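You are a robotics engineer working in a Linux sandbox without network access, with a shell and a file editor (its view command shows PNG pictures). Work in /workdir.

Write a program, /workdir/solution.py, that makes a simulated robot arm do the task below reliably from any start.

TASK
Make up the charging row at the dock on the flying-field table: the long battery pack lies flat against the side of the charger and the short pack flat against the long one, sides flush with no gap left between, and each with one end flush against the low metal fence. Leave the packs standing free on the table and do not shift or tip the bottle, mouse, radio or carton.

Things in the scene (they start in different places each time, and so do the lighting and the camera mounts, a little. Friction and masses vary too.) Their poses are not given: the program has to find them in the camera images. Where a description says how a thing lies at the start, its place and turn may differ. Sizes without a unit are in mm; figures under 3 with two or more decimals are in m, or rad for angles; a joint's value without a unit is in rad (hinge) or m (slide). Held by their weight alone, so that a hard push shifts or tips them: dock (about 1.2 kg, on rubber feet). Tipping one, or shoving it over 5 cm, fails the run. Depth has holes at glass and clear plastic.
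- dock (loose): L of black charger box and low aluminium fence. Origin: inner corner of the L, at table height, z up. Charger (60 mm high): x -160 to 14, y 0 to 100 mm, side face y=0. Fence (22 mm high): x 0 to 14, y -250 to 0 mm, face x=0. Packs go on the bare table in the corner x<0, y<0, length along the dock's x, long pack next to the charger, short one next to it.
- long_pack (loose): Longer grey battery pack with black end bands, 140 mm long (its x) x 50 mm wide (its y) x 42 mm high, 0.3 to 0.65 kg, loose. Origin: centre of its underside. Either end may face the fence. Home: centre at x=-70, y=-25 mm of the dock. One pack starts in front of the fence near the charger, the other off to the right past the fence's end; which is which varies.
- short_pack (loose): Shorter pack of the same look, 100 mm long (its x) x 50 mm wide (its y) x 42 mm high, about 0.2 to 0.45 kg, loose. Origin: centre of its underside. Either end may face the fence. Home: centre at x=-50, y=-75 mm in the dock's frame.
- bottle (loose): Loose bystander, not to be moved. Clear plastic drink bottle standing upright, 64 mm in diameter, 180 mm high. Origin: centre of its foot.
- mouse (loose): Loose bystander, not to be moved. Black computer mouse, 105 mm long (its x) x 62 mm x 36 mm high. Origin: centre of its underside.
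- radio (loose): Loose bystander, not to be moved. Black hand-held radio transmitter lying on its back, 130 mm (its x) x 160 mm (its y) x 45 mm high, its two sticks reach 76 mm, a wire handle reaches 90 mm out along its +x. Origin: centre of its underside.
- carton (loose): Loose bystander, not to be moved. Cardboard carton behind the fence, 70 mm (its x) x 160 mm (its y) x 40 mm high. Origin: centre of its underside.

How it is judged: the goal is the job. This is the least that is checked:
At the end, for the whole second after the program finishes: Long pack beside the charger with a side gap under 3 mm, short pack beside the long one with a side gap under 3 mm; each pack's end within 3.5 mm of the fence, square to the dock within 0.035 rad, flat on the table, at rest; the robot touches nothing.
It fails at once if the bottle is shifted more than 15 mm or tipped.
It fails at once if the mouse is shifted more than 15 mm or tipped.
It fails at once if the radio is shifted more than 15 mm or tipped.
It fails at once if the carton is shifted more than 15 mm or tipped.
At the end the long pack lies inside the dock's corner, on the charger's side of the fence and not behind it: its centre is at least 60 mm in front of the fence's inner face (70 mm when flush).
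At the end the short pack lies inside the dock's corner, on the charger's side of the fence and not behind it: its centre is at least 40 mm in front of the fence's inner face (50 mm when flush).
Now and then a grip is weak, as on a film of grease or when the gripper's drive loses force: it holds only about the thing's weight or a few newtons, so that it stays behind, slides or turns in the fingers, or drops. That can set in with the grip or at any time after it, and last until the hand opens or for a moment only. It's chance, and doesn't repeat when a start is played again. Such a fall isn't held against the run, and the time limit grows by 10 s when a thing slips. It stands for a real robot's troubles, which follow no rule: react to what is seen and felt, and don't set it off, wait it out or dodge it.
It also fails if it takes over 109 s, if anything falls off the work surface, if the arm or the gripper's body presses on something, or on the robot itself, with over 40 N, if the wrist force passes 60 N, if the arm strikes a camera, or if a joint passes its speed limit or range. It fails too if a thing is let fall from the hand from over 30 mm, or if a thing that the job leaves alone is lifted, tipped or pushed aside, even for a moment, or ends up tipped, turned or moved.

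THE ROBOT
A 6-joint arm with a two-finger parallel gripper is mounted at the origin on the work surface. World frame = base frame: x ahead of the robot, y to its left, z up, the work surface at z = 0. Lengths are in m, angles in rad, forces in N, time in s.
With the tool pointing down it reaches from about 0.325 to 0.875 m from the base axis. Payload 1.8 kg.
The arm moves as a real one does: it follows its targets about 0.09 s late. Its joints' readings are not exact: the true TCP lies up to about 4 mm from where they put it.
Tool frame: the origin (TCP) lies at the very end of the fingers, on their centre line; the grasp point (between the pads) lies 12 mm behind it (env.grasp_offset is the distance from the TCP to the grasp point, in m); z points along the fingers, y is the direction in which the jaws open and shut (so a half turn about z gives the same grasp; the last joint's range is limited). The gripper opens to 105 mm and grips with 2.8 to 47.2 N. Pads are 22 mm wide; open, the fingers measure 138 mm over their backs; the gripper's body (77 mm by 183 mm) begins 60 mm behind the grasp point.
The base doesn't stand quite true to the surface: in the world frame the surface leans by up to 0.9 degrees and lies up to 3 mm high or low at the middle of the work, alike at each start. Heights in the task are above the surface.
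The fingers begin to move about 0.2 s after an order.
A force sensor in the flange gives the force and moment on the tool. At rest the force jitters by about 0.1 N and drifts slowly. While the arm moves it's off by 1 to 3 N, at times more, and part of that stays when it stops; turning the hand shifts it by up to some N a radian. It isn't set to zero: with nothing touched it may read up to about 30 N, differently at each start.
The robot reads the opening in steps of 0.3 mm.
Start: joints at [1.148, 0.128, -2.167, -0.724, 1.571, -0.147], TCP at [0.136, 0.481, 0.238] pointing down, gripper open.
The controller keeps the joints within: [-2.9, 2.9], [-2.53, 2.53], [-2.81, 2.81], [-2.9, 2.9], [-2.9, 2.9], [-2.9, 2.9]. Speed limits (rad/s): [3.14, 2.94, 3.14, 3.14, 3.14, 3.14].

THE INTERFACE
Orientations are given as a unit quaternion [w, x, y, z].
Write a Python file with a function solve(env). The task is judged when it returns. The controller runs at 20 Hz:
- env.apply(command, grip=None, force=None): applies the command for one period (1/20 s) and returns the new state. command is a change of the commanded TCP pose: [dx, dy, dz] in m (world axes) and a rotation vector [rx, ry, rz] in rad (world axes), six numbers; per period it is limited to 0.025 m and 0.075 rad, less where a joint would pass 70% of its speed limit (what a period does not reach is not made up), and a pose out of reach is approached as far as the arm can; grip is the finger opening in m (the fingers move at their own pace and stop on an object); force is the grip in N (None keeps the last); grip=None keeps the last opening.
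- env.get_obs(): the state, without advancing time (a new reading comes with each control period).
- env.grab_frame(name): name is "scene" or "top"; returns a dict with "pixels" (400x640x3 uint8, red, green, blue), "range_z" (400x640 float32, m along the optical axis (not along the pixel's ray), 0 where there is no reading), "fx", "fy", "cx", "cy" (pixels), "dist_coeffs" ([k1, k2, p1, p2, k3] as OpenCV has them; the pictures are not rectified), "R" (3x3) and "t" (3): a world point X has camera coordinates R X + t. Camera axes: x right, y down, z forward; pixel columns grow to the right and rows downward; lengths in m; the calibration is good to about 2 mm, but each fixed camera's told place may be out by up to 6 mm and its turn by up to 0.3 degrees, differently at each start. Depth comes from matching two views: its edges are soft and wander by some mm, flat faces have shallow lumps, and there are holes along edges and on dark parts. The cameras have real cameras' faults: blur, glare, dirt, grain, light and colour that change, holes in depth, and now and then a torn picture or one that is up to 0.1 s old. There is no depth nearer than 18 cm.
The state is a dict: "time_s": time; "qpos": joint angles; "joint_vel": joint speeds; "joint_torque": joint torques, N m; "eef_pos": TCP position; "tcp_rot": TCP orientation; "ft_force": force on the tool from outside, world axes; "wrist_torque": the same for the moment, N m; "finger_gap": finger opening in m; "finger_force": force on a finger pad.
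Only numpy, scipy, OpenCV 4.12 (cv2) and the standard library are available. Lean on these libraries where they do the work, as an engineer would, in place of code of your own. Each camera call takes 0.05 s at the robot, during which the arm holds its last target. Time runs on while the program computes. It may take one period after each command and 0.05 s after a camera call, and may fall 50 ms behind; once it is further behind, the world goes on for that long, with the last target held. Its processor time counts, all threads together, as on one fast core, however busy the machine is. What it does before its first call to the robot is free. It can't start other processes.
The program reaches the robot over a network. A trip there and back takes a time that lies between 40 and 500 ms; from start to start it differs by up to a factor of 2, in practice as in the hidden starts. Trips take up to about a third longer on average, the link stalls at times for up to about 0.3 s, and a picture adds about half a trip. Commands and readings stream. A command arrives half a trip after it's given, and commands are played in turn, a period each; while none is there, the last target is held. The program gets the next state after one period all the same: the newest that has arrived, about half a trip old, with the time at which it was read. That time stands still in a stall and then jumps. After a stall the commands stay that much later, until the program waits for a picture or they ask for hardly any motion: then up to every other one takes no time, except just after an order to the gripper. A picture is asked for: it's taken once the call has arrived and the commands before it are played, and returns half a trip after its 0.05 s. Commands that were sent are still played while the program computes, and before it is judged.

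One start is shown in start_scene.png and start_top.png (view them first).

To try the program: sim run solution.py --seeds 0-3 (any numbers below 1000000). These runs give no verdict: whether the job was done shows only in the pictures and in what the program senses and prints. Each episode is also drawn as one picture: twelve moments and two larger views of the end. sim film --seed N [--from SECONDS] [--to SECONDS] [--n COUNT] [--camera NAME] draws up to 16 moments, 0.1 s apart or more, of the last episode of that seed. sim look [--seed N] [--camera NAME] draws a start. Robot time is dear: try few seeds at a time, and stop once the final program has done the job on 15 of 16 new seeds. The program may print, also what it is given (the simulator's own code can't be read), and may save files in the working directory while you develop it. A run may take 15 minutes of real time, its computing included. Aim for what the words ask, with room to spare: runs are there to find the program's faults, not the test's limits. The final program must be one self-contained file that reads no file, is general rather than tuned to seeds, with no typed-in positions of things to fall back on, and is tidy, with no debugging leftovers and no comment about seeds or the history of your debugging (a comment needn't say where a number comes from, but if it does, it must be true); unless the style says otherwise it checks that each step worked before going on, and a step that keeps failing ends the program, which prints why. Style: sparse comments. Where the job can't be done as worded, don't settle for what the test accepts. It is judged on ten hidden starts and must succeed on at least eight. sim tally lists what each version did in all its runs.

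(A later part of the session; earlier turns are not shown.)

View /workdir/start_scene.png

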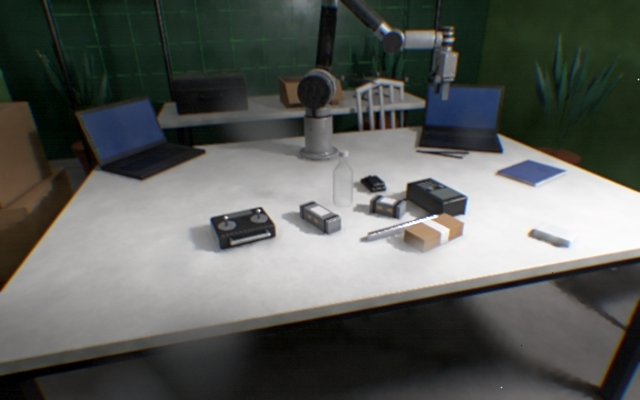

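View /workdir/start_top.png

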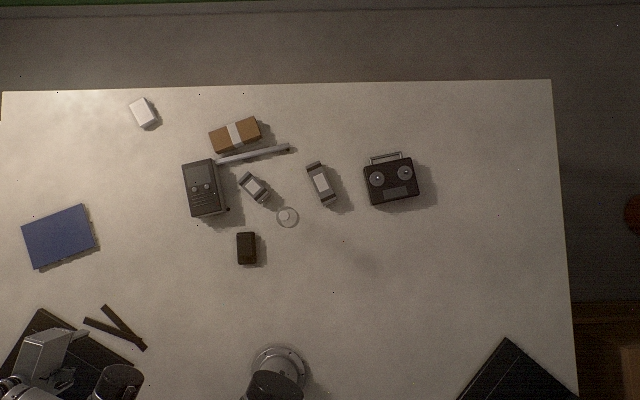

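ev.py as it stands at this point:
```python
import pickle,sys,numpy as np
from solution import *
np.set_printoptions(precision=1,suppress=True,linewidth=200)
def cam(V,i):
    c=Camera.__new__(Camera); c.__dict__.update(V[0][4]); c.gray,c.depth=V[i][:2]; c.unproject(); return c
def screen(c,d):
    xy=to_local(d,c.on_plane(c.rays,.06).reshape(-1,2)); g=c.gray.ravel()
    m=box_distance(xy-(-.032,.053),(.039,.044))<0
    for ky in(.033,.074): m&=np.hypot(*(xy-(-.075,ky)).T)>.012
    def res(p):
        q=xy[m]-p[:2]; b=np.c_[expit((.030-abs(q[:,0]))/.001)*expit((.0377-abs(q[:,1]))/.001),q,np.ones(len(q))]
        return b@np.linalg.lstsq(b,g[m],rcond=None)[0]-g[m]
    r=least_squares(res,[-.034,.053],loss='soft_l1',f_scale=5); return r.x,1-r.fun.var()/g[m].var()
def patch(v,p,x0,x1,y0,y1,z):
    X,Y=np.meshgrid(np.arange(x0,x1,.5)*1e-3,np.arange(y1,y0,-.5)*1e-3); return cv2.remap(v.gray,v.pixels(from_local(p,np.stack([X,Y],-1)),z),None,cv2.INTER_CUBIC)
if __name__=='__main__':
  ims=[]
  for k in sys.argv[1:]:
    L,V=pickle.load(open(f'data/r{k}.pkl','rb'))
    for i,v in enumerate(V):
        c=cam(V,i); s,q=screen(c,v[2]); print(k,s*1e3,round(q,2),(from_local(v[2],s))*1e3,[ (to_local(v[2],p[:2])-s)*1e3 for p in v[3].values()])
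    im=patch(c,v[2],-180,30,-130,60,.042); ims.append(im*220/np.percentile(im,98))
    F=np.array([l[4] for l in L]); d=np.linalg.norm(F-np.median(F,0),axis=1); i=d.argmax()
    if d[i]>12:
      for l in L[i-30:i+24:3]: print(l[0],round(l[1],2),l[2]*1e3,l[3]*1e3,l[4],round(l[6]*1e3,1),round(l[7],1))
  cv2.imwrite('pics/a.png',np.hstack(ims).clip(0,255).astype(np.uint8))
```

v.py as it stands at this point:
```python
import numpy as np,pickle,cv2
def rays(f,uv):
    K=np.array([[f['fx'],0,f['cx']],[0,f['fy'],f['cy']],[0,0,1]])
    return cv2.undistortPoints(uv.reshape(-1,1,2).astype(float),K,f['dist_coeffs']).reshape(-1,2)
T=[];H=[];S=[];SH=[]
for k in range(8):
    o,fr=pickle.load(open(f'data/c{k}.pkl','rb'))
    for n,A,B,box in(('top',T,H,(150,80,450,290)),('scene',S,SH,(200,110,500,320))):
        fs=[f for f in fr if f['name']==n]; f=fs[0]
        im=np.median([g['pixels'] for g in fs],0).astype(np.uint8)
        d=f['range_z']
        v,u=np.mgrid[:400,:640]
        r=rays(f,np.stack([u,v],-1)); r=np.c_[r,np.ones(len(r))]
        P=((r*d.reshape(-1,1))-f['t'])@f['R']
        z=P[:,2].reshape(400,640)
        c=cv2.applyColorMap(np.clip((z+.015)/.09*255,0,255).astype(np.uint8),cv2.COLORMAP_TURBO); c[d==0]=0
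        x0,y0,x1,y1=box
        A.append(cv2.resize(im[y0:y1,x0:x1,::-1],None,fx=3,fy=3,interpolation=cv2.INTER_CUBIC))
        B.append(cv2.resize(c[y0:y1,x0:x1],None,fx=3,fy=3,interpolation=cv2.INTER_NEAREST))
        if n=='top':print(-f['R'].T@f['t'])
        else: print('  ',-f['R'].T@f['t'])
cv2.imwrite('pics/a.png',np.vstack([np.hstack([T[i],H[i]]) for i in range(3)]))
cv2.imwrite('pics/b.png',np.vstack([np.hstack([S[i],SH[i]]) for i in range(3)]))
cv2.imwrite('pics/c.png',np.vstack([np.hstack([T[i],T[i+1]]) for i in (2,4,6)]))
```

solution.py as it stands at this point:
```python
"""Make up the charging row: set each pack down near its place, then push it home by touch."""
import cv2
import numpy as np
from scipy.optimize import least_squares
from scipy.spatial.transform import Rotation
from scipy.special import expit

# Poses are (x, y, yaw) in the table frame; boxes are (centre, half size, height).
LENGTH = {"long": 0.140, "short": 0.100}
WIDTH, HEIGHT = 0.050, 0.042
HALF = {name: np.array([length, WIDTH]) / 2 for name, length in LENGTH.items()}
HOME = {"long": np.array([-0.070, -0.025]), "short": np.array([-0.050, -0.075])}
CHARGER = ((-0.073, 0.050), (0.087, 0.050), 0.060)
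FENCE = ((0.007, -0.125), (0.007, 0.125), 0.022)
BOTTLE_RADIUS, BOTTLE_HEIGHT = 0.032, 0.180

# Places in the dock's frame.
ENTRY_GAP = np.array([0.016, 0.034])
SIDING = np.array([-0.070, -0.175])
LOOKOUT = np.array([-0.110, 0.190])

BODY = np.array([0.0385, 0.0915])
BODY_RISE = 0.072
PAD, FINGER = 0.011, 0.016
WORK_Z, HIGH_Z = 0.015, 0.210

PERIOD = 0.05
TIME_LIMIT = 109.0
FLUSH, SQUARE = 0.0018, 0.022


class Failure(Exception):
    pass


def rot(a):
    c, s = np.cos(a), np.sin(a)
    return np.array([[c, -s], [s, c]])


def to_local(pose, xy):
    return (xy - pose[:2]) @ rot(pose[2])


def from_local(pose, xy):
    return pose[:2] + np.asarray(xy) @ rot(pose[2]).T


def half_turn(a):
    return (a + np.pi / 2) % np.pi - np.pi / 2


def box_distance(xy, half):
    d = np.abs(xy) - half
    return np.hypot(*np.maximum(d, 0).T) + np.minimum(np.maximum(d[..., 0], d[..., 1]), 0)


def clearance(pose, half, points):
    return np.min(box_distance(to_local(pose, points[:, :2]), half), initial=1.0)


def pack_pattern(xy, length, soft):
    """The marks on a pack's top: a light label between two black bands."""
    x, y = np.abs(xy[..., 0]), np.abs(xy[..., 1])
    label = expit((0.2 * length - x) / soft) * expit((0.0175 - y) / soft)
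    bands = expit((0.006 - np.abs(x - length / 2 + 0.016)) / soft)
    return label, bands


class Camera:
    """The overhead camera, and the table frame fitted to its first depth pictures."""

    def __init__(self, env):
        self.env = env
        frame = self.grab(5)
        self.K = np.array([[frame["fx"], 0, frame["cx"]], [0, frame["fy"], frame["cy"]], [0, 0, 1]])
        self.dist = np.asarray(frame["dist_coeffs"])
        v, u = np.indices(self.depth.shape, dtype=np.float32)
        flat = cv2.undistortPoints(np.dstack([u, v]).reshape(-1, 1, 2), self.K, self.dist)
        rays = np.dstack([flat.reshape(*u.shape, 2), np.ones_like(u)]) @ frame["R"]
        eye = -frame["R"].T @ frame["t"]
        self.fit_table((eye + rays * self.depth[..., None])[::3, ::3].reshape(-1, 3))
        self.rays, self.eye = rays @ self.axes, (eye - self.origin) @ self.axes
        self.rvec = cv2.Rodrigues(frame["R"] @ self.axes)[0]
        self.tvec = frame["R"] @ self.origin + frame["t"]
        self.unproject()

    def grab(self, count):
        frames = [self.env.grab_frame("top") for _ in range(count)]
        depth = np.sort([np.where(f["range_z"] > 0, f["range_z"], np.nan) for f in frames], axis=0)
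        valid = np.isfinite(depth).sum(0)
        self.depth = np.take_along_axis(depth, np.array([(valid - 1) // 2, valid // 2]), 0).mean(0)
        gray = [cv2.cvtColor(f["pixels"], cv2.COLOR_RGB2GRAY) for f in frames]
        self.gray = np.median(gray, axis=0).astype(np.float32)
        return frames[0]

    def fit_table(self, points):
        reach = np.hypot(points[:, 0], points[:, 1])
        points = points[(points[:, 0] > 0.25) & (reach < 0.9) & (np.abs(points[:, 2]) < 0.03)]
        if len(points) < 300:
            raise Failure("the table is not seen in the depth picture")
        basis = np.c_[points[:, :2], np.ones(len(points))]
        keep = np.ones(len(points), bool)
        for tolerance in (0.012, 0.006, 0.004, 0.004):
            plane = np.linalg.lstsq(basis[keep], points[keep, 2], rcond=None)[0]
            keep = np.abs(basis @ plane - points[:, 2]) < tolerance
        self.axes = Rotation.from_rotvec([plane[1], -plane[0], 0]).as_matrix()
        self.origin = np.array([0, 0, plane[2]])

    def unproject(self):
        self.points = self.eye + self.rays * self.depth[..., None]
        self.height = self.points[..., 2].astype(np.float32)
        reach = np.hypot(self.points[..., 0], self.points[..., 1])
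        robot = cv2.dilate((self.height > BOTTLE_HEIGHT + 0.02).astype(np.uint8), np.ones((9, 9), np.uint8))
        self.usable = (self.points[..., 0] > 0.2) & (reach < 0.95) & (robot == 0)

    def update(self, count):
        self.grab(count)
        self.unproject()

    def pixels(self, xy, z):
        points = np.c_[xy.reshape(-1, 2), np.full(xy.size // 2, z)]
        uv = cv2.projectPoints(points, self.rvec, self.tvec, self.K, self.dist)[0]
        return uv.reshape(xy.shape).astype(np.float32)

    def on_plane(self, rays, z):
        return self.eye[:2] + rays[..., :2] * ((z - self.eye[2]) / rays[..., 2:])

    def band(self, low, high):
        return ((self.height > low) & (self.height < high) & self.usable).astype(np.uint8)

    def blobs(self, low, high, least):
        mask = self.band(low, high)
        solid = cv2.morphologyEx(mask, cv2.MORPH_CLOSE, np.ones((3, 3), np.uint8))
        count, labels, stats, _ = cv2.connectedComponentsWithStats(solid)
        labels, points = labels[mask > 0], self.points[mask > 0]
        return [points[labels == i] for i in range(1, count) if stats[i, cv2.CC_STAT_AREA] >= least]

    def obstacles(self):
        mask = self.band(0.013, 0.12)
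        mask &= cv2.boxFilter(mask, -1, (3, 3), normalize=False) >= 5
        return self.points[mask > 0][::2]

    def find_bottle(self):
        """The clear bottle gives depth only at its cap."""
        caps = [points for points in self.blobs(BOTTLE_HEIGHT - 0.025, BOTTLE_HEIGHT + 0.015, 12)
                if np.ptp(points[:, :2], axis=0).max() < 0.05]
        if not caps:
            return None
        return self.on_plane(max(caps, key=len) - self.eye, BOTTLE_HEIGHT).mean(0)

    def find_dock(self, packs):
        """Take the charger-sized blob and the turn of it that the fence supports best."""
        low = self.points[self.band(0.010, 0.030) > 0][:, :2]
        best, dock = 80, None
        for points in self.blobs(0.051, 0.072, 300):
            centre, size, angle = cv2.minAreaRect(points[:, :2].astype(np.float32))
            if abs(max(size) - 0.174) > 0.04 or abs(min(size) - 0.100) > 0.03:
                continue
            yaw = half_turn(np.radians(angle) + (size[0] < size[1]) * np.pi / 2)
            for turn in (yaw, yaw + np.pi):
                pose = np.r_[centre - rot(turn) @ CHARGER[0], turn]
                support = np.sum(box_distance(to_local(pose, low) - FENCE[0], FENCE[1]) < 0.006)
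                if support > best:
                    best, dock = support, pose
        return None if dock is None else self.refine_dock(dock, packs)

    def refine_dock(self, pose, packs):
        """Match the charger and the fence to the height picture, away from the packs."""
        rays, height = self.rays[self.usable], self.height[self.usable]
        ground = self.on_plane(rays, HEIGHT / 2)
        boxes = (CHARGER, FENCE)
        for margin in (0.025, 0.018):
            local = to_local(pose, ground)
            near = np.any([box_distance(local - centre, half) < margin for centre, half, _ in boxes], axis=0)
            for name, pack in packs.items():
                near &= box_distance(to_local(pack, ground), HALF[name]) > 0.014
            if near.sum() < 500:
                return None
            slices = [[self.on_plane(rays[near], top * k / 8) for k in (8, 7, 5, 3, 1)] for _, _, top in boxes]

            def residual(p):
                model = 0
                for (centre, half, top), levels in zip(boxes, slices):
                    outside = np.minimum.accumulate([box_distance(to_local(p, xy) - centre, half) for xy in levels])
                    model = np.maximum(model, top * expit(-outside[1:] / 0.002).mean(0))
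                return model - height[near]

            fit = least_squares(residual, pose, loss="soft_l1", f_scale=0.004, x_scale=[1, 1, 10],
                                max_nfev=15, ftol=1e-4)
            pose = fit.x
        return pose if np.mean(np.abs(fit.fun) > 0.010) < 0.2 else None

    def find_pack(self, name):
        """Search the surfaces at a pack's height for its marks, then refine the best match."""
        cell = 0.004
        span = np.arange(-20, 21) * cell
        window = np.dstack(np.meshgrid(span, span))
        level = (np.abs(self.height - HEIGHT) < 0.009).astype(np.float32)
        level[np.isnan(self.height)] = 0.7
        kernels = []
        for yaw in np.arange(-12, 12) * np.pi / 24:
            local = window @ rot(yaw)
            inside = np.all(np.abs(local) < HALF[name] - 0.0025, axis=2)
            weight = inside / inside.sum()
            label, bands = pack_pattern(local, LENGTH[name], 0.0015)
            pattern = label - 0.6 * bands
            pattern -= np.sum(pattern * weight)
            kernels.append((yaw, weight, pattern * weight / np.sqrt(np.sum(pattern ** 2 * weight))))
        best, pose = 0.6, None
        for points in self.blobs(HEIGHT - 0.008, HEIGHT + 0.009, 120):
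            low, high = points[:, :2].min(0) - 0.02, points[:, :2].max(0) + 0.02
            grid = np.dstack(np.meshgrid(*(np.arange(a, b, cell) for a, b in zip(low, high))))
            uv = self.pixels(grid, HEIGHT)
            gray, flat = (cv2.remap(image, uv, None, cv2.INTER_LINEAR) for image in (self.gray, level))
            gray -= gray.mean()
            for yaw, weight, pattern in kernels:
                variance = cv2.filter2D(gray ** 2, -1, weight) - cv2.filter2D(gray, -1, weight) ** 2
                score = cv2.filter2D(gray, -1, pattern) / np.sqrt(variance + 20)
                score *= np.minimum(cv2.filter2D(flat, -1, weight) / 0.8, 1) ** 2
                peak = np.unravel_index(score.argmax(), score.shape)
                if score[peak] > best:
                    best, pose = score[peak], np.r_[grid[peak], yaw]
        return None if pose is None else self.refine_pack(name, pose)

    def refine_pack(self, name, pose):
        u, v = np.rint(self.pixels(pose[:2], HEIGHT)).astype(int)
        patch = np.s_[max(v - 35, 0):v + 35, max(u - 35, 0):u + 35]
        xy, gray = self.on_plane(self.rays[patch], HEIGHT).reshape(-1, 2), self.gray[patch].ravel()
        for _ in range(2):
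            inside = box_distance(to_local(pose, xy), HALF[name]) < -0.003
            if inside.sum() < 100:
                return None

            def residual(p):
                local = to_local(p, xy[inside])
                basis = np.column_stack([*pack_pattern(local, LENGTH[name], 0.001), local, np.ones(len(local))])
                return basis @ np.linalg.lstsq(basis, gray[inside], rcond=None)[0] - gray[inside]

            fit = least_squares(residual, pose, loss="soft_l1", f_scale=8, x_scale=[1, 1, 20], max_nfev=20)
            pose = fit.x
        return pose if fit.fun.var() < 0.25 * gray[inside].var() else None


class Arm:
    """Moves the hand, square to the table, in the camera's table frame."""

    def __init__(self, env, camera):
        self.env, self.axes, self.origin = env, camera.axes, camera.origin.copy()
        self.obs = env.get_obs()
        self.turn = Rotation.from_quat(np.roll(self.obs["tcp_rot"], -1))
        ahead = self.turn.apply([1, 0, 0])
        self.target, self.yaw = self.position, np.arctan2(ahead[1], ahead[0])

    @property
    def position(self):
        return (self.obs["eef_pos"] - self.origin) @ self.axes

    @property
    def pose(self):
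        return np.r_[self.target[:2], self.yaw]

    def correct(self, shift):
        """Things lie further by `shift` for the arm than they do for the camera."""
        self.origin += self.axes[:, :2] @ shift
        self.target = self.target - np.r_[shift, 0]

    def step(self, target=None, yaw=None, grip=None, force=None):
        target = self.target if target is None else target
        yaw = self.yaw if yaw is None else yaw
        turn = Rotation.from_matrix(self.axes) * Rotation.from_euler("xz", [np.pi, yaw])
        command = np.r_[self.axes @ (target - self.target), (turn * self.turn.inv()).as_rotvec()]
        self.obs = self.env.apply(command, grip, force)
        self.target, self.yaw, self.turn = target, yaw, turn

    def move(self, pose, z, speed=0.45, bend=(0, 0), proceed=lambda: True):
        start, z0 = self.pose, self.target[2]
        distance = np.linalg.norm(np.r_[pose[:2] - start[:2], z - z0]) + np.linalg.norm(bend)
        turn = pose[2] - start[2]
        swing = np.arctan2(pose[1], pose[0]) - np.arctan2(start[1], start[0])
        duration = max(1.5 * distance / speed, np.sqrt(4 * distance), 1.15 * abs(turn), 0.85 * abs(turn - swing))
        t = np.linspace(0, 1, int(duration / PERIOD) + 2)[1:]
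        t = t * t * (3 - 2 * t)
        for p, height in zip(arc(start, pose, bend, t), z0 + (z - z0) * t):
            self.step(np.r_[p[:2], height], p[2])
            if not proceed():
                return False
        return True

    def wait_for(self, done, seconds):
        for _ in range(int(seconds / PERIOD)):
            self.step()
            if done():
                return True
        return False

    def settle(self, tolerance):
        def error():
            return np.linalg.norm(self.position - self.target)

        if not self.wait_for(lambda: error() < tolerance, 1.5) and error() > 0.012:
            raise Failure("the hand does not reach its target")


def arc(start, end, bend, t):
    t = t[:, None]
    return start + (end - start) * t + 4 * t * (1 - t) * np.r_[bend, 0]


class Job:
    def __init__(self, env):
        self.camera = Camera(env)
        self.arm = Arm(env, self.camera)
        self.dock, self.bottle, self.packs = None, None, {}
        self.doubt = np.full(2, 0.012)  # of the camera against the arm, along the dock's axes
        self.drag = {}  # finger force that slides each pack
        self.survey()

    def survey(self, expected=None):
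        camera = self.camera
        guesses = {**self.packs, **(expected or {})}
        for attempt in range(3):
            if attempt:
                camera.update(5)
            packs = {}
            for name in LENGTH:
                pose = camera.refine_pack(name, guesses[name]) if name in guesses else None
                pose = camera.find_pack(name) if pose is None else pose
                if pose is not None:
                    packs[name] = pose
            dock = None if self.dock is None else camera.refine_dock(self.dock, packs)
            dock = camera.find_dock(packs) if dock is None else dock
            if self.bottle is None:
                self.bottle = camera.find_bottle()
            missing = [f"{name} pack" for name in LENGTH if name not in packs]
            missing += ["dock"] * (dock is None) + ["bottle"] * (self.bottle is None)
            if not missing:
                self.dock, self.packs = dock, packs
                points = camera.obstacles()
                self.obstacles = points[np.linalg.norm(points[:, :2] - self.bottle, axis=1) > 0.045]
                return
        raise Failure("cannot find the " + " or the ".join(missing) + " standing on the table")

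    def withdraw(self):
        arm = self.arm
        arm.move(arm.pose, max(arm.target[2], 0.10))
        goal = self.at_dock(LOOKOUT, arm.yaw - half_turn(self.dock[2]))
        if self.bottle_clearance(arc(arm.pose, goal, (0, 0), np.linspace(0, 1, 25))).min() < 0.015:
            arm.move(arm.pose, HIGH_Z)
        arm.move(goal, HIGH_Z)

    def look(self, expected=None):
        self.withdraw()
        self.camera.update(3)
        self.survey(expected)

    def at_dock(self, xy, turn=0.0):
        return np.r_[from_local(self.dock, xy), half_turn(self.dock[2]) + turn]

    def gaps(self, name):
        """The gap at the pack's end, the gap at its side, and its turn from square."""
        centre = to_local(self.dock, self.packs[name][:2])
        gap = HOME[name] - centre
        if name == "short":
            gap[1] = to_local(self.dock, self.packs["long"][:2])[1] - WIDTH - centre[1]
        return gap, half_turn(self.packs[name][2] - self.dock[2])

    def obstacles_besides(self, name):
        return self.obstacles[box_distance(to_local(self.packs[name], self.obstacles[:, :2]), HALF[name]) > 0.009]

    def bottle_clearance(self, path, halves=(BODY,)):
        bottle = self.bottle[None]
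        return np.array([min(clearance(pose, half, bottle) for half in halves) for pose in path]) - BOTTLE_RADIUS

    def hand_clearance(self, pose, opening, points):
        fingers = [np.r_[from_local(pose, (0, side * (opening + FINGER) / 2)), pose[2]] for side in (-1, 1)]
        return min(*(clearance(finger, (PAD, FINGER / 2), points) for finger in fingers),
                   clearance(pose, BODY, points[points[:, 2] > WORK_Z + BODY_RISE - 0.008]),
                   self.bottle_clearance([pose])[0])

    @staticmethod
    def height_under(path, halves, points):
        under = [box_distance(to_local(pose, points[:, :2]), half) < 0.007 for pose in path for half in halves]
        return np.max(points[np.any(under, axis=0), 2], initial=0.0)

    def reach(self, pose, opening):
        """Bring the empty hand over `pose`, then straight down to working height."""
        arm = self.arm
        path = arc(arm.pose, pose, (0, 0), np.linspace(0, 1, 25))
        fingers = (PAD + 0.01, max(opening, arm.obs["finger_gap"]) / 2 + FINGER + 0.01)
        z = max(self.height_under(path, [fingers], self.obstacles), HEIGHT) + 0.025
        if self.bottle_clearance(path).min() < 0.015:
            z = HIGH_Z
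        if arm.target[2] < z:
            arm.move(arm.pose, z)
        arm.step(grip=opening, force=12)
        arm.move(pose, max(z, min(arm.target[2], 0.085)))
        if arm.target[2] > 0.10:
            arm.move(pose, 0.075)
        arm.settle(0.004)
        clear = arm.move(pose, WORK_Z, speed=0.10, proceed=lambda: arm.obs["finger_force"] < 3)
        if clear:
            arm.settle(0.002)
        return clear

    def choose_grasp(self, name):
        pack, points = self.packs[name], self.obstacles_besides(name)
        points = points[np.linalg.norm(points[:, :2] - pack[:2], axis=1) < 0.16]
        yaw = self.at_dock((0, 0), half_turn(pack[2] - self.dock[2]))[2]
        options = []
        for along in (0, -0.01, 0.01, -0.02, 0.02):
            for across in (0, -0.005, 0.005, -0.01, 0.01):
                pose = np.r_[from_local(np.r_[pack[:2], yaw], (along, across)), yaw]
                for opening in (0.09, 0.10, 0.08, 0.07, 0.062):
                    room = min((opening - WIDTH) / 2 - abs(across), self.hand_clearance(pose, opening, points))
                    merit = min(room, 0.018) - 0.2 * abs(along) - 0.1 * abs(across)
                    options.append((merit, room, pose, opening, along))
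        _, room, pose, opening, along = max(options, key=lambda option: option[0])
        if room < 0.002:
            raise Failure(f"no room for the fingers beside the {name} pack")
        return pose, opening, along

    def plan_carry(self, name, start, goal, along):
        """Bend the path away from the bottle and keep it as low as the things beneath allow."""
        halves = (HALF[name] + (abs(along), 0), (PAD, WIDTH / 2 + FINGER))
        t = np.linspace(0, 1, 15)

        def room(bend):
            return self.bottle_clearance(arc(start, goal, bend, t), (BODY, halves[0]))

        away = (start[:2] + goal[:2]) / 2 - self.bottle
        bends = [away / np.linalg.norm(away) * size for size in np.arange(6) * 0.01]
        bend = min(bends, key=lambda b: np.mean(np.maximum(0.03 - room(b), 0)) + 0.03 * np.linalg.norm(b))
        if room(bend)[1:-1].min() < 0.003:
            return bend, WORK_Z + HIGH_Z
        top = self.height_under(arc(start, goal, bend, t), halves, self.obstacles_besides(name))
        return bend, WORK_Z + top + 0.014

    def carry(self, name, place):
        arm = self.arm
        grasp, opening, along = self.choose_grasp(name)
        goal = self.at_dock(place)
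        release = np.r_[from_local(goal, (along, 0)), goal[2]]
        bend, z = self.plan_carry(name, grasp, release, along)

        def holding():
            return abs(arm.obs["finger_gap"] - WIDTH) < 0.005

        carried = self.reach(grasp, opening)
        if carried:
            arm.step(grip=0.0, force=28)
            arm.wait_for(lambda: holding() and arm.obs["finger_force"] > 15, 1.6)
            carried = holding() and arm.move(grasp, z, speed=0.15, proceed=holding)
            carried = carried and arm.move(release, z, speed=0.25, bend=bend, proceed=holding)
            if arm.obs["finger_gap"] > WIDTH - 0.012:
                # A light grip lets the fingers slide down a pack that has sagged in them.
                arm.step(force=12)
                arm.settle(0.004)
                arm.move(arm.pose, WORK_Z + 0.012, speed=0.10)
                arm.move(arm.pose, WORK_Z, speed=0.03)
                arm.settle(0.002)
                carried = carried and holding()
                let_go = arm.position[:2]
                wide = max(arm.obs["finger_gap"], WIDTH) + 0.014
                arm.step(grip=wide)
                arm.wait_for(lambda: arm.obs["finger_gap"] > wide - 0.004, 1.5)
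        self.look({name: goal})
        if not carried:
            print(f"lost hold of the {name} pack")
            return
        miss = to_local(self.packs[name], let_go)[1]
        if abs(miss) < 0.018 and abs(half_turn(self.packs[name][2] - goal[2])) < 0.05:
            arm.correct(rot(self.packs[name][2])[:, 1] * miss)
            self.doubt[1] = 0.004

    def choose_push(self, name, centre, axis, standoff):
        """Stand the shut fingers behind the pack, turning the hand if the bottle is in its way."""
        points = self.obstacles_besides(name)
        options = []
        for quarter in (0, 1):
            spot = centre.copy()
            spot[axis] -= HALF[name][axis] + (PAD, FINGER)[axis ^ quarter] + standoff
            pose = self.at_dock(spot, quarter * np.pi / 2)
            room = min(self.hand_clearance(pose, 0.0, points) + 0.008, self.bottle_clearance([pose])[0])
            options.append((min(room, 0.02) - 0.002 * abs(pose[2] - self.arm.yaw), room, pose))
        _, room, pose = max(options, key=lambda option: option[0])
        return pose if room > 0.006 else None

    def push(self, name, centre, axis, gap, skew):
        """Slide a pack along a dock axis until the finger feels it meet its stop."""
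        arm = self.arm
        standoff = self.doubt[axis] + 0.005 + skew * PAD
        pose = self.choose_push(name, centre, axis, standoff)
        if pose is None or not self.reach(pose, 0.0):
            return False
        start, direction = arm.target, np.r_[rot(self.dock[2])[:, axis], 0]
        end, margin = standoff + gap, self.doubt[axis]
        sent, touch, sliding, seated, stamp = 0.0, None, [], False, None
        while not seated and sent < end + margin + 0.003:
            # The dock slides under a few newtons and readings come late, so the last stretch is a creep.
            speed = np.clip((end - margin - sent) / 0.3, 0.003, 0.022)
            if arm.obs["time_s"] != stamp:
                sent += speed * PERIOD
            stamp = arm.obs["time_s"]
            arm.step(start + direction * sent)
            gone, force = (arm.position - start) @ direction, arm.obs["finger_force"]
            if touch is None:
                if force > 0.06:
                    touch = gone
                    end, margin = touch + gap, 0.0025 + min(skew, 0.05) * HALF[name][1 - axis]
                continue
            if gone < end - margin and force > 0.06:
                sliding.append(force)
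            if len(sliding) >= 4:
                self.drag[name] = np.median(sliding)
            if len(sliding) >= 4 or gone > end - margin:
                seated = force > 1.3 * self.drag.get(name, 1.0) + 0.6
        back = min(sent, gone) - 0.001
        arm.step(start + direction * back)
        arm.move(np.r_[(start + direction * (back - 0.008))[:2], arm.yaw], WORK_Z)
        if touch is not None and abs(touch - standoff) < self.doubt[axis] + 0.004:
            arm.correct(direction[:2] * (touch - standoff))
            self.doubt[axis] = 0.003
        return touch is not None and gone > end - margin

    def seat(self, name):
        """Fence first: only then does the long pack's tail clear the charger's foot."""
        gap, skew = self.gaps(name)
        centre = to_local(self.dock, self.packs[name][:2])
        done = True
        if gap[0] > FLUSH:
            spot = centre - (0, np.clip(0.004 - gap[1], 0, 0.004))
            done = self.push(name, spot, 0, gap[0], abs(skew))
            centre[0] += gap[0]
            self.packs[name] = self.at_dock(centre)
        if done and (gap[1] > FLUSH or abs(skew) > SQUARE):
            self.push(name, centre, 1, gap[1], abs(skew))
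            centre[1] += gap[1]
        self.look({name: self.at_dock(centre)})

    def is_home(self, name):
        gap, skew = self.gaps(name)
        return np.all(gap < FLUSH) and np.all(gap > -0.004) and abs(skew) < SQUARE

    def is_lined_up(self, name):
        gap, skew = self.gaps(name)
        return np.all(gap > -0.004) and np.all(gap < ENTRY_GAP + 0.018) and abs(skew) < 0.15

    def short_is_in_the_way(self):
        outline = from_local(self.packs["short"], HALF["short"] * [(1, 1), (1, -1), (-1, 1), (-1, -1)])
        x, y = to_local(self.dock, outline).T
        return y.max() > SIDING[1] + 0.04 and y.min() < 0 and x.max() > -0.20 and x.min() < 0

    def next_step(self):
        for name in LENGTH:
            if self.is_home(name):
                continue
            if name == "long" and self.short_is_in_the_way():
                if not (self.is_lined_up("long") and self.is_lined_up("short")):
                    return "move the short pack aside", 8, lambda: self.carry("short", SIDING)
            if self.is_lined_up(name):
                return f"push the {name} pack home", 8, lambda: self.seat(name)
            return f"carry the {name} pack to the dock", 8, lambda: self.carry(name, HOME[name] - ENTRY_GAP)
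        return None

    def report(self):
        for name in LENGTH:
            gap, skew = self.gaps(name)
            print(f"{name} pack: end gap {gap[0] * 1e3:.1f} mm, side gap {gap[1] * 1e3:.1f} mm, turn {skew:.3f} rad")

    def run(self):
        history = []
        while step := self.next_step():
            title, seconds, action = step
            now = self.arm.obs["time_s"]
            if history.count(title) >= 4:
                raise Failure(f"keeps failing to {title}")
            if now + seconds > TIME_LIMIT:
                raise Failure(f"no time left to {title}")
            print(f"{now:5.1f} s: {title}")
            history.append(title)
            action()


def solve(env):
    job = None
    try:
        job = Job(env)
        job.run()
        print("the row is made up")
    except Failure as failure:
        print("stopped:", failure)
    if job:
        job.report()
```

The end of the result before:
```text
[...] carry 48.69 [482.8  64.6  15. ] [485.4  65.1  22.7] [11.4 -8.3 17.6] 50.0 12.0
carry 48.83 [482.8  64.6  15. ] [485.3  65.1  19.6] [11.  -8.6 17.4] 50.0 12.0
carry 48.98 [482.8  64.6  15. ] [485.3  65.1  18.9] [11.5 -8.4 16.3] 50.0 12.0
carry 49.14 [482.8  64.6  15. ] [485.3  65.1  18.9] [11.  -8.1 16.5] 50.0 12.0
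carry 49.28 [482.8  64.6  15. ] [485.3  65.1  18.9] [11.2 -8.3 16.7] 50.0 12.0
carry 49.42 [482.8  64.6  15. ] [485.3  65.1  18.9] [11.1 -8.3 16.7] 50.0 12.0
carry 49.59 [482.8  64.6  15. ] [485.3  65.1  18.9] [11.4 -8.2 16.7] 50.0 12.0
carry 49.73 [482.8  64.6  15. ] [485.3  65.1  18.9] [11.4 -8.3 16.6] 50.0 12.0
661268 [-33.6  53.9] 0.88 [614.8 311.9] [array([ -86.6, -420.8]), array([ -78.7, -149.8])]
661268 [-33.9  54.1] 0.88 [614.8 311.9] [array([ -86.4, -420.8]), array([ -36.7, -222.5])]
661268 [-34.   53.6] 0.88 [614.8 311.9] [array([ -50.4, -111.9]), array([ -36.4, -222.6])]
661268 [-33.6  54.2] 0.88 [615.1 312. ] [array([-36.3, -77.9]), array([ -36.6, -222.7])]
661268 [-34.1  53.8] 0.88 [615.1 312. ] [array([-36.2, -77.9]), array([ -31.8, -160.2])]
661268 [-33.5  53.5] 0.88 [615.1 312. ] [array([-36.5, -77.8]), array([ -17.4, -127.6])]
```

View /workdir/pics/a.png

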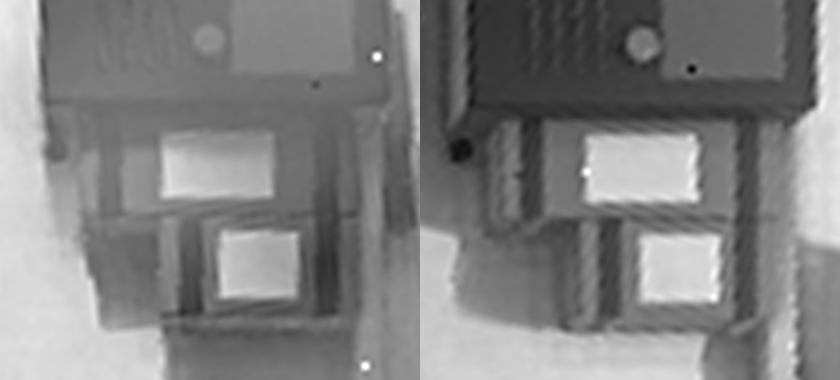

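```bash
cd /workdir; python3 - <<'E'
s=open('solution.py').read()
def rep(a,b):
    global s
    assert s.count(a)==1,a
    s=s.replace(a,b)
rep('''BOTTLE_RADIUS, BOTTLE_HEIGHT =''','''SCREEN = (np.array([-0.034, 0.053]), np.array([0.030, 0.038]))  # on the charger's top
BOTTLE_RADIUS, BOTTLE_HEIGHT =''')
rep("TIME_LIMIT = 109.0\n","TIME_LIMIT, SLIP_ALLOWANCE = 109.0, 10.0\nFIRM, LIGHT = 28.0, 12.0\n")
rep('''        return pose if np.mean(np.abs(fit.fun) > 0.010) < 0.2 else None
''','''        if np.mean(np.abs(fit.fun) > 0.010) > 0.2:
            return None
        return self.align_to_screen(pose)

    def align_to_screen(self, dock):
        """The charger's screen places the dock more finely than depth does."""
        centre, half = SCREEN
        xy, gray, _ = self.patch(from_local(dock, centre), CHARGER[2])
        xy = to_local(dock, xy) - centre
        inside = box_distance(xy, half) < 0.006
        shift = fit_marks(lambda p: [expit((half - np.abs(xy[inside] - p)) / 0.001).prod(1)],
                          np.zeros(2), xy[inside], gray[inside])
        if shift is None or np.linalg.norm(shift) > 0.004:
            return dock
        return np.r_[from_local(dock, shift), dock[2]]
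''')
a=s.index("    def refine_pack(self"); b=s.index("class Arm:")
s=s[:a]+'''    def refine_pack(self, name, pose):
        xy, gray, height = self.patch(pose[:2], HEIGHT)
        for _ in range(2):
            inside = box_distance(to_local(pose, xy), HALF[name]) < -0.003
            if np.sum(np.abs(height[inside] - HEIGHT) < 0.009) <= 0.35 * inside.sum():
                return None
            pose = fit_marks(lambda p: pack_pattern(to_local(p, xy[inside]), LENGTH[name], 0.001),
                             pose, xy[inside], gray[inside])
            if pose is None:
                return None
        return pose


'''+s[b:]
rep('''    def band(self''','''    def patch(self, centre, z):
        u, v = np.rint(self.pixels(centre, z)).astype(int)
        window = np.s_[max(v - 35, 0):v + 35, max(u - 35, 0):u + 35]
        xy = self.on_plane(self.rays[window], z).reshape(-1, 2)
        return xy, self.gray[window].ravel(), self.height[window].ravel()

    def band(self''')
rep('''class Camera:''','''def fit_marks(marks, guess, xy, gray):
    """Place marks of unknown contrast on an unevenly lit face; None if they explain too little of it."""
    def residual(p):
        basis = np.column_stack([*marks(p), xy, np.ones(len(xy))])
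        return basis @ np.linalg.lstsq(basis, gray, rcond=None)[0] - gray

    fit = least_squares(residual, guess, loss="soft_l1", f_scale=6, x_scale=[0.002, 0.002, 0.04][:len(guess)],
                        max_nfev=25)
    return fit.x if np.mean(np.abs(fit.fun)) < 0.5 * np.mean(np.abs(gray - gray.mean())) else None


class Camera:''')
rep('''        xy = to_local(dock, xy) - centre
        inside = box_distance(xy, half) < 0.006
        shift = fit_marks(lambda p: [expit((half - np.abs(xy[inside] - p)) / 0.001).prod(1)],
                          np.zeros(2), xy[inside], gray[inside])
        if shift is None or np.linalg.norm(shift) > 0.004:
            return dock
        return np.r_[from_local(dock, shift), dock[2]]
''','''        xy = to_local(dock, xy)
        inside = box_distance(xy - centre, half) < 0.006
        seen = fit_marks(lambda p: [expit((half - np.abs(xy[inside] - p)) / 0.001).prod(1)],
                         centre, xy[inside], gray[inside])
        if seen is None or np.linalg.norm(seen - centre) > 0.004:
            return dock
        return np.r_[from_local(dock, seen - centre), dock[2]]
''')
rep("arm.step(grip=opening, force=12)","arm.step(grip=opening, force=LIGHT)")
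rep('''        top = self.height_under(arc(start, goal, bend, t), halves, self.obstacles_besides(name))
        return bend, WORK_Z + top + 0.014
''','''        top = self.height_under(arc(start, goal, bend, t), halves, points)
        return bend, WORK_Z + top + (0.026 if top > 0.03 else 0.014)
''')
rep('''        t = np.linspace(0, 1, 15)

''','''        points, t = self.obstacles_besides(name), np.linspace(0, 1, 15)
        if self.height_under([goal], halves, points) > 0.03:
            raise Failure(f"the place for the {name} pack is not free")

''')
a=s.index("    def carry(self"); b=s.index("        miss = to_local(")
s=s[:a]+'''    def set_down(self):
        """Lower the pack with a light grip, so that the fingers can slide down it if it has sagged."""
        arm = self.arm
        arm.step(force=LIGHT)
        arm.settle(0.004)
        arm.move(arm.pose, min(arm.target[2], WORK_Z + 0.012), speed=0.10)
        arm.move(arm.pose, WORK_Z, speed=0.03)
        arm.settle(0.002)

    def carry(self, name, place):
        arm = self.arm
        grasp, opening, along = self.choose_grasp(name)
        goal = self.at_dock(place)
        release = np.r_[from_local(goal, (along, 0)), goal[2]]
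        bend, z = self.plan_carry(name, grasp, release, along)

        def holding():
            return arm.obs["finger_gap"] > WIDTH - 0.012

        def firm():
            return abs(arm.obs["finger_gap"] - WIDTH) < 0.004 and arm.obs["finger_force"] > 0.8 * FIRM

        if not self.reach(grasp, opening):
            print(f"the fingers met something beside the {name} pack")
            self.look()
            return
        arm.step(grip=0.0, force=FIRM)
        carried = arm.wait_for(firm, 1.6) and arm.move(grasp, z, speed=0.15, proceed=holding)
        if carried and z > WORK_Z + 0.03:
            arm.settle(0.008)
            carried = firm()
        carried = carried and arm.move(release, z, speed=0.25, bend=bend, proceed=holding)
        if carried:
            arm.settle(0.006)
        if holding():
            self.set_down()
            carried = carried and holding()
            wide = max(arm.obs["finger_gap"], WIDTH) + 0.014
            arm.step(grip=wide)
            let_go = arm.position[:2]
            if not arm.wait_for(lambda: arm.obs["finger_gap"] > wide - 0.006, 2.0):
                raise Failure("the fingers do not open")
        else:
            carried = False
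            self.deadline += SLIP_ALLOWANCE
        self.look({name: goal})
        if not carried:
            print(f"the grip on the {name} pack did not hold")
            return
'''+s[b:]
rep('''        arm.step(force=LIGHT)
        arm.settle(0.004)
''','''        arm.step(force=LIGHT)
        arm.settle(0.004)
''')
rep("        self.survey()\n\n","        self.deadline = TIME_LIMIT\n        self.survey()\n\n")
rep("seated = force > 1.3 * self.drag.get(name, 1.0) + 0.6","seated = force > 1.3 * (self.drag.get(name, 1.0) + beyond) + 0.6")
rep('''        sent, touch, sliding''','''        beyond = self.drag.get("long", 0.0) if (name, axis) == ("short", 1) else 0.0
        sent, touch, sliding''')
a=s.index("    def seat(self"); b=s.index("    def is_home(")
s=s[:a]+'''    def pushes_needed(self, name):
        """The distance to push along each axis. Once the short pack is in, it pushes the long one's side."""
        gap, skew = self.gaps(name)
        loose = {other: self.gaps(other)[0][1] > FLUSH or abs(self.gaps(other)[1]) > SQUARE for other in LENGTH}
        pushes = {0: gap[0]} if gap[0] > FLUSH else {}
        if name == "long" and loose["long"] and not self.short_is_in_the_way():
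            pushes[1] = gap[1]
        if name == "short" and any(loose.values()):
            pushes[1] = gap[1] + self.gaps("long")[0][1]
        return pushes

    def seat(self, name):
        """Fence first: only then does the long pack's tail clear the charger's foot."""
        gap, skew = self.gaps(name)
        centre = to_local(self.dock, self.packs[name][:2])
        for axis, distance in self.pushes_needed(name).items():
            aside = np.clip(0.004 - gap[1], 0, 0.004) if axis == 0 else 0
            if not self.push(name, centre - (0, aside), axis, distance, abs(skew)):
                print(f"the push did not bring the {name} pack to its stop")
                break
            centre[axis] += distance
        self.look({name: self.at_dock(centre)})

'''+s[b:]
rep("        gap, skew = self.gaps(name)\n        loose","        gap, _ = self.gaps(name)\n        loose")
a=s.index("    def is_home("); b=s.index("    def is_lined_up")
s=s[:a]+s[b:]
a=s.index("    def next_step"); b=s.index("    def report")
s=s[:a]+'''    def next_step(self):
        """What to do next, the seconds it needs, and how; None when the row is made up."""
        if self.short_is_in_the_way() and not all(self.is_lined_up(name) for name in LENGTH):
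            if not self.is_lined_up("long") or max(self.gaps("long")[0]) > FLUSH:
                return "move the short pack aside", 12, lambda: self.carry("short", SIDING)
        for name in LENGTH:
            if not self.is_lined_up(name):
                return f"carry the {name} pack to the dock", 12, lambda: self.carry(name, HOME[name] - ENTRY_GAP)
            if pushes := self.pushes_needed(name):
                return f"push the {name} pack home", 4 + 6.5 * len(pushes), lambda: self.seat(name)
        return None

'''+s[b:]
rep("now + seconds > TIME_LIMIT","now + seconds > self.deadline")
open('solution.py','w').write(s)
E
python3 - <<'E'
import pickle,numpy as np,cv2
from ev import *
for k in ('559165','661268'):
    L,V=pickle.load(open(f'data/r{k}.pkl','rb'))
    for i,v in enumerate(V):
        c=cam(V,i); P={n:c.refine_pack(n,p+[.004,-.005,.03]) for n,p in v[3].items()}; d=c.refine_dock(v[2],P); print(d*1e3,[to_local(d,p[:2])*1e3 for p in P.values()])
for k in range(3):
    o,fr=pickle.load(open(f'data/c{k}.pkl','rb')); f=fr[1]
    v,u=np.mgrid[:400,:640];K=np.array([[f['fx'],0,f['cx']],[0,f['fy'],f['cy']],[0,0,1]])
    q=cv2.undistortPoints(np.stack([u,v],-1).reshape(-1,1,2).astype(float),K,f['dist_coeffs']).reshape(-1,2)
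    P=((np.c_[q,np.ones(len(q))]*f['range_z'].reshape(-1,1))-f['t'])@f['R']-o['eef_pos']
    r=P[:,:2]@np.array([np.cos(1.148),np.sin(1.148)]); t=P[:,:2]@np.array([-np.sin(1.148),np.cos(1.148)])
    print([(round(a,2),round(float(np.percentile(P[m,2],1)),3)) for a in np.arange(-.3,-.05,.03).tolist() if (m:=(r>a)&(r<a+.03)&(abs(t)<.2)&(P[:,2]>.05)).sum()>5])
E
cat solution.py dev_tail.py > dev.py; sim run dev.py --seeds 2-5
```

```text
[ 559.2  166.6 -116. ] [array([-119.3, -317.4]), array([-102.4,  -81.9])]
[ 559.2  166.6 -115.7] [array([-119.4, -317.4]), array([ -66.1, -175. ])]
[ 558.9  166.5 -118.5] [array([-82.5, -59.1]), array([ -65.4, -175. ])]
[ 559.8  167.  -114.2] [array([-70.4, -24.6]), array([ -67.1, -175.7])]
[ 559.9  167.  -113. ] [array([-70.6, -24.8]), array([ -68.6, -109.7])]
[ 560.   167.1 -114. ] [array([-70.6, -24.8]), array([-49.9, -74.2])]
[661.6 269.6 263.8] [array([-120.7, -367.7]), array([-112.9,  -96.7])]
[661.5 269.6 263.5] [array([-120.6, -367.7]), array([ -70.9, -169.5])]
[661.5 269.5 261.7] [array([-84.5, -58.8]), array([ -70.5, -169.6])]
[661.8 269.6 261.2] [array([-70.4, -24.8]), array([ -70.7, -169.7])]
[661.7 269.5 259.5] [array([-70.3, -24.9]), array([ -65.9, -107.2])]
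[661.9 269.7 262.9] [array([-70.6, -24.7]), array([-51.5, -74.5])]
[(-0.3, 0.246), (-0.27, 0.21), (-0.24, 0.182), (-0.21, 0.179), (-0.18, 0.193), (-0.15, 0.183), (-0.12, 0.188), (-0.09, 0.184), (-0.06, 0.075)]
[(-0.3, 0.25), (-0.27, 0.219), (-0.24, 0.188), (-0.21, 0.182), (-0.18, 0.184), (-0.15, 0.198), (-0.12, 0.198), (-0.09, 0.193), (-0.06, 0.079)]
[(-0.3, 0.262), (-0.27, 0.235), (-0.24, 0.196), (-0.21, 0.196), (-0.18, 0.211), (-0.15, 0.203), (-0.12, 0.21), (-0.09, 0.203), (-0.06, 0.087)]
seed 2: ran (64.69 s, 1.15 s of it while the program computed)
  peaks (forces smoothed over 0.04 s; joint_speed as a share of its limit): {'wrist_N': 12.06, 'joint_speed': 0.51}
  printed:
       bottle [-232.6 -202.3]
       dock [0. 0. 0.] bot [0. 0.] long [ 66.  309.1] -401 short [  56.3 -296.3] -559 org [  0.    0.  -10.4]
      1.3 s: move the short pack aside
       grasp open 0.09 along 0 bottle 41
       bend [0. 0.] z 45
       dock [0.1 0.1 1.8] bot [-0.1 -0.5] long [ 66.7 309.2] -401 short [  19.3 -209.3] -2 org [  0.    0.  -10.4]
     11.3 s: carry the long pack to the dock
       grasp open 0.09 along 0 bottle 70
       bend [20.  -0.8] z 89
       dock [0.2 0.2 4.5] bot [0.  0.2] long [14.3 32.1] 1 short [20.  67.6] 2 org [  0.    0.  -10.4]
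     23.2 s: push the long pack home
       push long ax0 gap 14.3 ok=True yaw 0.0 drag 0.36 dur 2.7 fmax 3.85 bottle 31
       push long ax1 gap 32.1 ok=True yaw 0.0 drag 0.68 dur 3.6 fmax 3.11 bottle 98
       dock [ 0.1 -0.  -2.3] bot [ 0.1 -0.1] long [0.2 0.1] -11 short [18.6 99.9] 7 org [ -7.5   1.4 -10.5]
     37.8 s: carry the short pack to the dock
       grasp open 0.09 along 0 bottle 93
       bend [0. 0.] z 29
       dock [0.3 0.1 1.1] bot [0.1 0.3] long [ 0.7 -0.1] -11 short [14.3 32.1] -2 org [ -7.5   1.4 -10.5]
     48.1 s: push the short pack home
       push short ax0 gap 14.3 ok=True yaw 0.0 drag 0.52 dur 2.9 fmax 3.15 bottle 43
       push short ax1 gap 32.0 ok=True yaw 0.0 drag 0.53 dur 3.5 fmax 3.48 bottle 113
       dock [0.7 0.4 6. ] bot [-0.3  0.4] long [ 1.3 -0.2] 0 short [ 1.  -0.3] -7 org [ -7.9   2.  -10.6]
    the row is made up
    long pack: end gap 1.3 mm, side gap -0.2 mm, turn 0.000 rad
    short pack: end gap 1.0 mm, side gap -0.3 mm, turn -0.007 rad
       log 672201
seed 3: ran (77.59 s, 1.51 s of it while the program computed)
  peaks (forces smoothed over 0.04 s; joint_speed as a share of its limit): {'wrist_N': 6.85, 'joint_speed': 0.51}
  printed:
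       bottle [-235.2 -189.5]
       dock [0. 0. 0.] bot [0. 0.] long [ 36.8 337. ] -306 short [  65.8 -316.3] 36 org [ 0.   0.  -4.8]
      1.7 s: move the short pack aside
       grasp open 0.09 along 0 bottle 52
       bend [0. 0.] z 29
       dock [-0.1 -0.2 -3.1] bot [ 0.1 -0.2] long [ 35.4 337.2] -303 short [  19.4 -231.5] 3 org [ 0.   0.  -4.8]
     11.5 s: carry the long pack to the dock
       grasp open 0.09 along 0 bottle 108
       bend [ 0. -0.] z 90
       dock [0.  0.  0.3] bot [ 0.3 -0. ] long [ 37.1 338. ] -308 short [  20.2 -232.3] 2 org [-0.6  5.1 -4.9]
    the grip on the long pack did not hold
     20.0 s: carry the long pack to the dock
       grasp open 0.09 along 0 bottle 109
       bend [ 0. -0.] z 90
       dock [0.1 0.1 2. ] bot [0.3 0.1] long [13.9 34.3] -4 short [20.6 71.2] 1 org [-0.6  5.1 -4.9]
     32.9 s: push the long pack home
       push long ax0 gap 13.9 ok=True yaw 1.6 drag 0.43 dur 3.5 fmax 2.63 bottle 59
       push long ax1 gap 34.3 ok=True yaw 1.6 drag 0.53 dur 4.0 fmax 2.64 bottle 78
       dock [0.8 0.4 2.8] bot [0.2 0. ] long [0.2 0.6] 0 short [ 21.2 105.4] -8 org [-1.8  6.4 -4.9]
     50.0 s: carry the short pack to the dock
       grasp open 0.09 along 0 bottle 95
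       bend [0. 0.] z 29
       dock [1.  0.5 6.5] bot [ 0.1 -0.3] long [0.5 0.5] -4 short [16.2 32.1] 1 org [-1.8  6.4 -4.9]
     60.0 s: push the short pack home
       push short ax0 gap 16.2 ok=True yaw 0.0 drag 0.36 dur 2.4 fmax 1.84 bottle 45
       push short ax1 gap 32.5 ok=True yaw 0.0 drag 0.25 dur 3.9 fmax 3.04 bottle 117
       dock [1.1 0.6 4.9] bot [0.  0.1] long [0.5 0.4] -4 short [ 0.5 -1.8] -8 org [-0.9  7.8 -4.9]
    the row is made up
    long pack: end gap 0.5 mm, side gap 0.4 mm, turn -0.004 rad
    short pack: end gap 0.5 mm, side gap -1.8 mm, turn -0.008 rad
       log 652207
seed 4: ran (72.57 s, 1.08 s of it while the program computed)
  peaks (forces smoothed over 0.04 s; joint_speed as a share of its limit): {'wrist_N': 24.61, 'joint_speed': 0.51}
  printed:
       bottle [-229.5 -180.8]
       dock [0. 0. 0.] bot [0. 0.] long [ 27.6 314.3] -292 short [  56.4 -291.5] -36 org [  0.    0.  -12.6]
      1.7 s: move the short pack aside
       grasp open 0.09 along 0 bottle 49
       bend [0. 0.] z 29
       dock [-0.1 -0.1 -2.5] bot [ 0.1 -0.1] long [ 26.5 314.5] -289 short [  25.1 -211.1] -12 org [  0.    0.  -12.6]
     13.0 s: carry the long pack to the dock
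       grasp open 0.09 along 0 bottle 103
       bend [ 0. -0.] z 88
       dock [-0.2 -0.1 -3.3] bot [0.4 0.1] long [13.2 33.5] 1 short [24.9 70. ] -10 org [  0.3   2.7 -12.7]
     25.5 s: push the long pack home
       push long ax0 gap 13.2 ok=True yaw 1.6 drag 0.46 dur 4.7 fmax 2.94 bottle 52
       push long ax1 gap 33.5 ok=True yaw 1.6 drag 0.44 dur 3.8 fmax 3.32 bottle 67
       dock [ 0.5  0.1 -2.4] bot [0.1 0.1] long [-0.5 -0. ] 10 short [ 25.8 103.9] -13 org [  1.9   2.9 -12.7]
     43.8 s: carry the short pack to the dock
       grasp open 0.09 along 0 bottle 83
       bend [0. 0.] z 29
       dock [ 0.3  0.  -5.2] bot [-0.1 -0.3] long [-0.7 -0.1] 14 short [14.8 33.3] 1 org [  1.9   2.9 -12.7]
     53.9 s: push the short pack home
       push short ax0 gap 14.8 ok=True yaw 0.0 drag 0.33 dur 3.2 fmax 2.59 bottle 39
       push short ax1 gap 33.2 ok=True yaw 0.0 drag 0.35 dur 3.9 fmax 3.61 bottle 108
       dock [ 0.8  0.3 -1.1] bot [ 0.4 -0.4] long [-0.1 -0.2] 11 short [-0.7 -0.6] -1 org [  3.1   2.5 -12.6]
    the row is made up
    long pack: end gap -0.1 mm, side gap -0.2 mm, turn 0.011 rad
    short pack: end gap -0.7 mm, side gap -0.6 mm, turn -0.001 rad
       log 648072
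seed 5: ran (54.76 s, 1.07 s of it while the program computed)
  peaks (forces smoothed over 0.04 s; joint_speed as a share of its limit): {'wrist_N': 5.18, 'joint_speed': 0.51}
  printed:
       bottle [-226.5 -184.3]
       dock [0. 0. 0.] bot [0. 0.] long [46.7 72.5] -412 short [102.1 166.6] -428 org [  0.    0.  -12.7]
      1.3 s: carry the long pack to the dock
       grasp open 0.1 along 0.01 bottle 21
       bend [0. 0.] z 55
       dock [-0.1  0.   0.3] bot [-0.1  0.4] long [16.1 35.3] 8 short [102.1 203.8] -428 org [  0.    0.  -12.7]
     11.1 s: push the long pack home
       push long ax0 gap 16.1 ok=True yaw 1.6 drag 0.26 dur 3.3 fmax 2.12 bottle 53
       push long ax1 gap 35.3 ok=True yaw 1.6 drag 0.34 dur 3.8 fmax 2.31 bottle 67
       dock [0.6 0.3 2.7] bot [-0.2 -0.2] long [ 0.4 -0. ] -4 short [103.6 239.1] -430 org [ -1.7   3.1 -12.8]
     26.9 s: carry the short pack to the dock
       grasp open 0.09 along 0 bottle 51
       bend [ 0. -0.] z 29
       dock [ 0.5  0.2 -0.7] bot [-0.2  0.1] long [0.2 0.1] -0 short [12.5 32. ] -7 org [ -1.7   3.1 -12.8]
     37.8 s: push the short pack home
       push short ax0 gap 12.5 ok=True yaw -0.0 drag 0.42 dur 2.6 fmax 2.06 bottle 36
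       push short ax1 gap 32.1 ok=True yaw -0.0 drag 0.38 dur 4.0 fmax 2.41 bottle 106
       dock [0.8 0.5 2.1] bot [-1.  -0.7] long [0.6 0.1] -4 short [ 0.  -0.9] -1 org [ -0.8   1.8 -12.8]
    the row is made up
    long pack: end gap 0.6 mm, side gap 0.1 mm, turn -0.004 rad
    short pack: end gap 0.0 mm, side gap -0.9 mm, turn -0.001 rad
       log 651161
seed 2 drawn, picture: /workdir/pics/film_15_2.png
seed 3 drawn, picture: /workdir/pics/film_15_3.png
seed 4 drawn, picture: /workdir/pics/film_15_4.png
seed 5 drawn, picture: /workdir/pics/film_15_5.png
4 run
```

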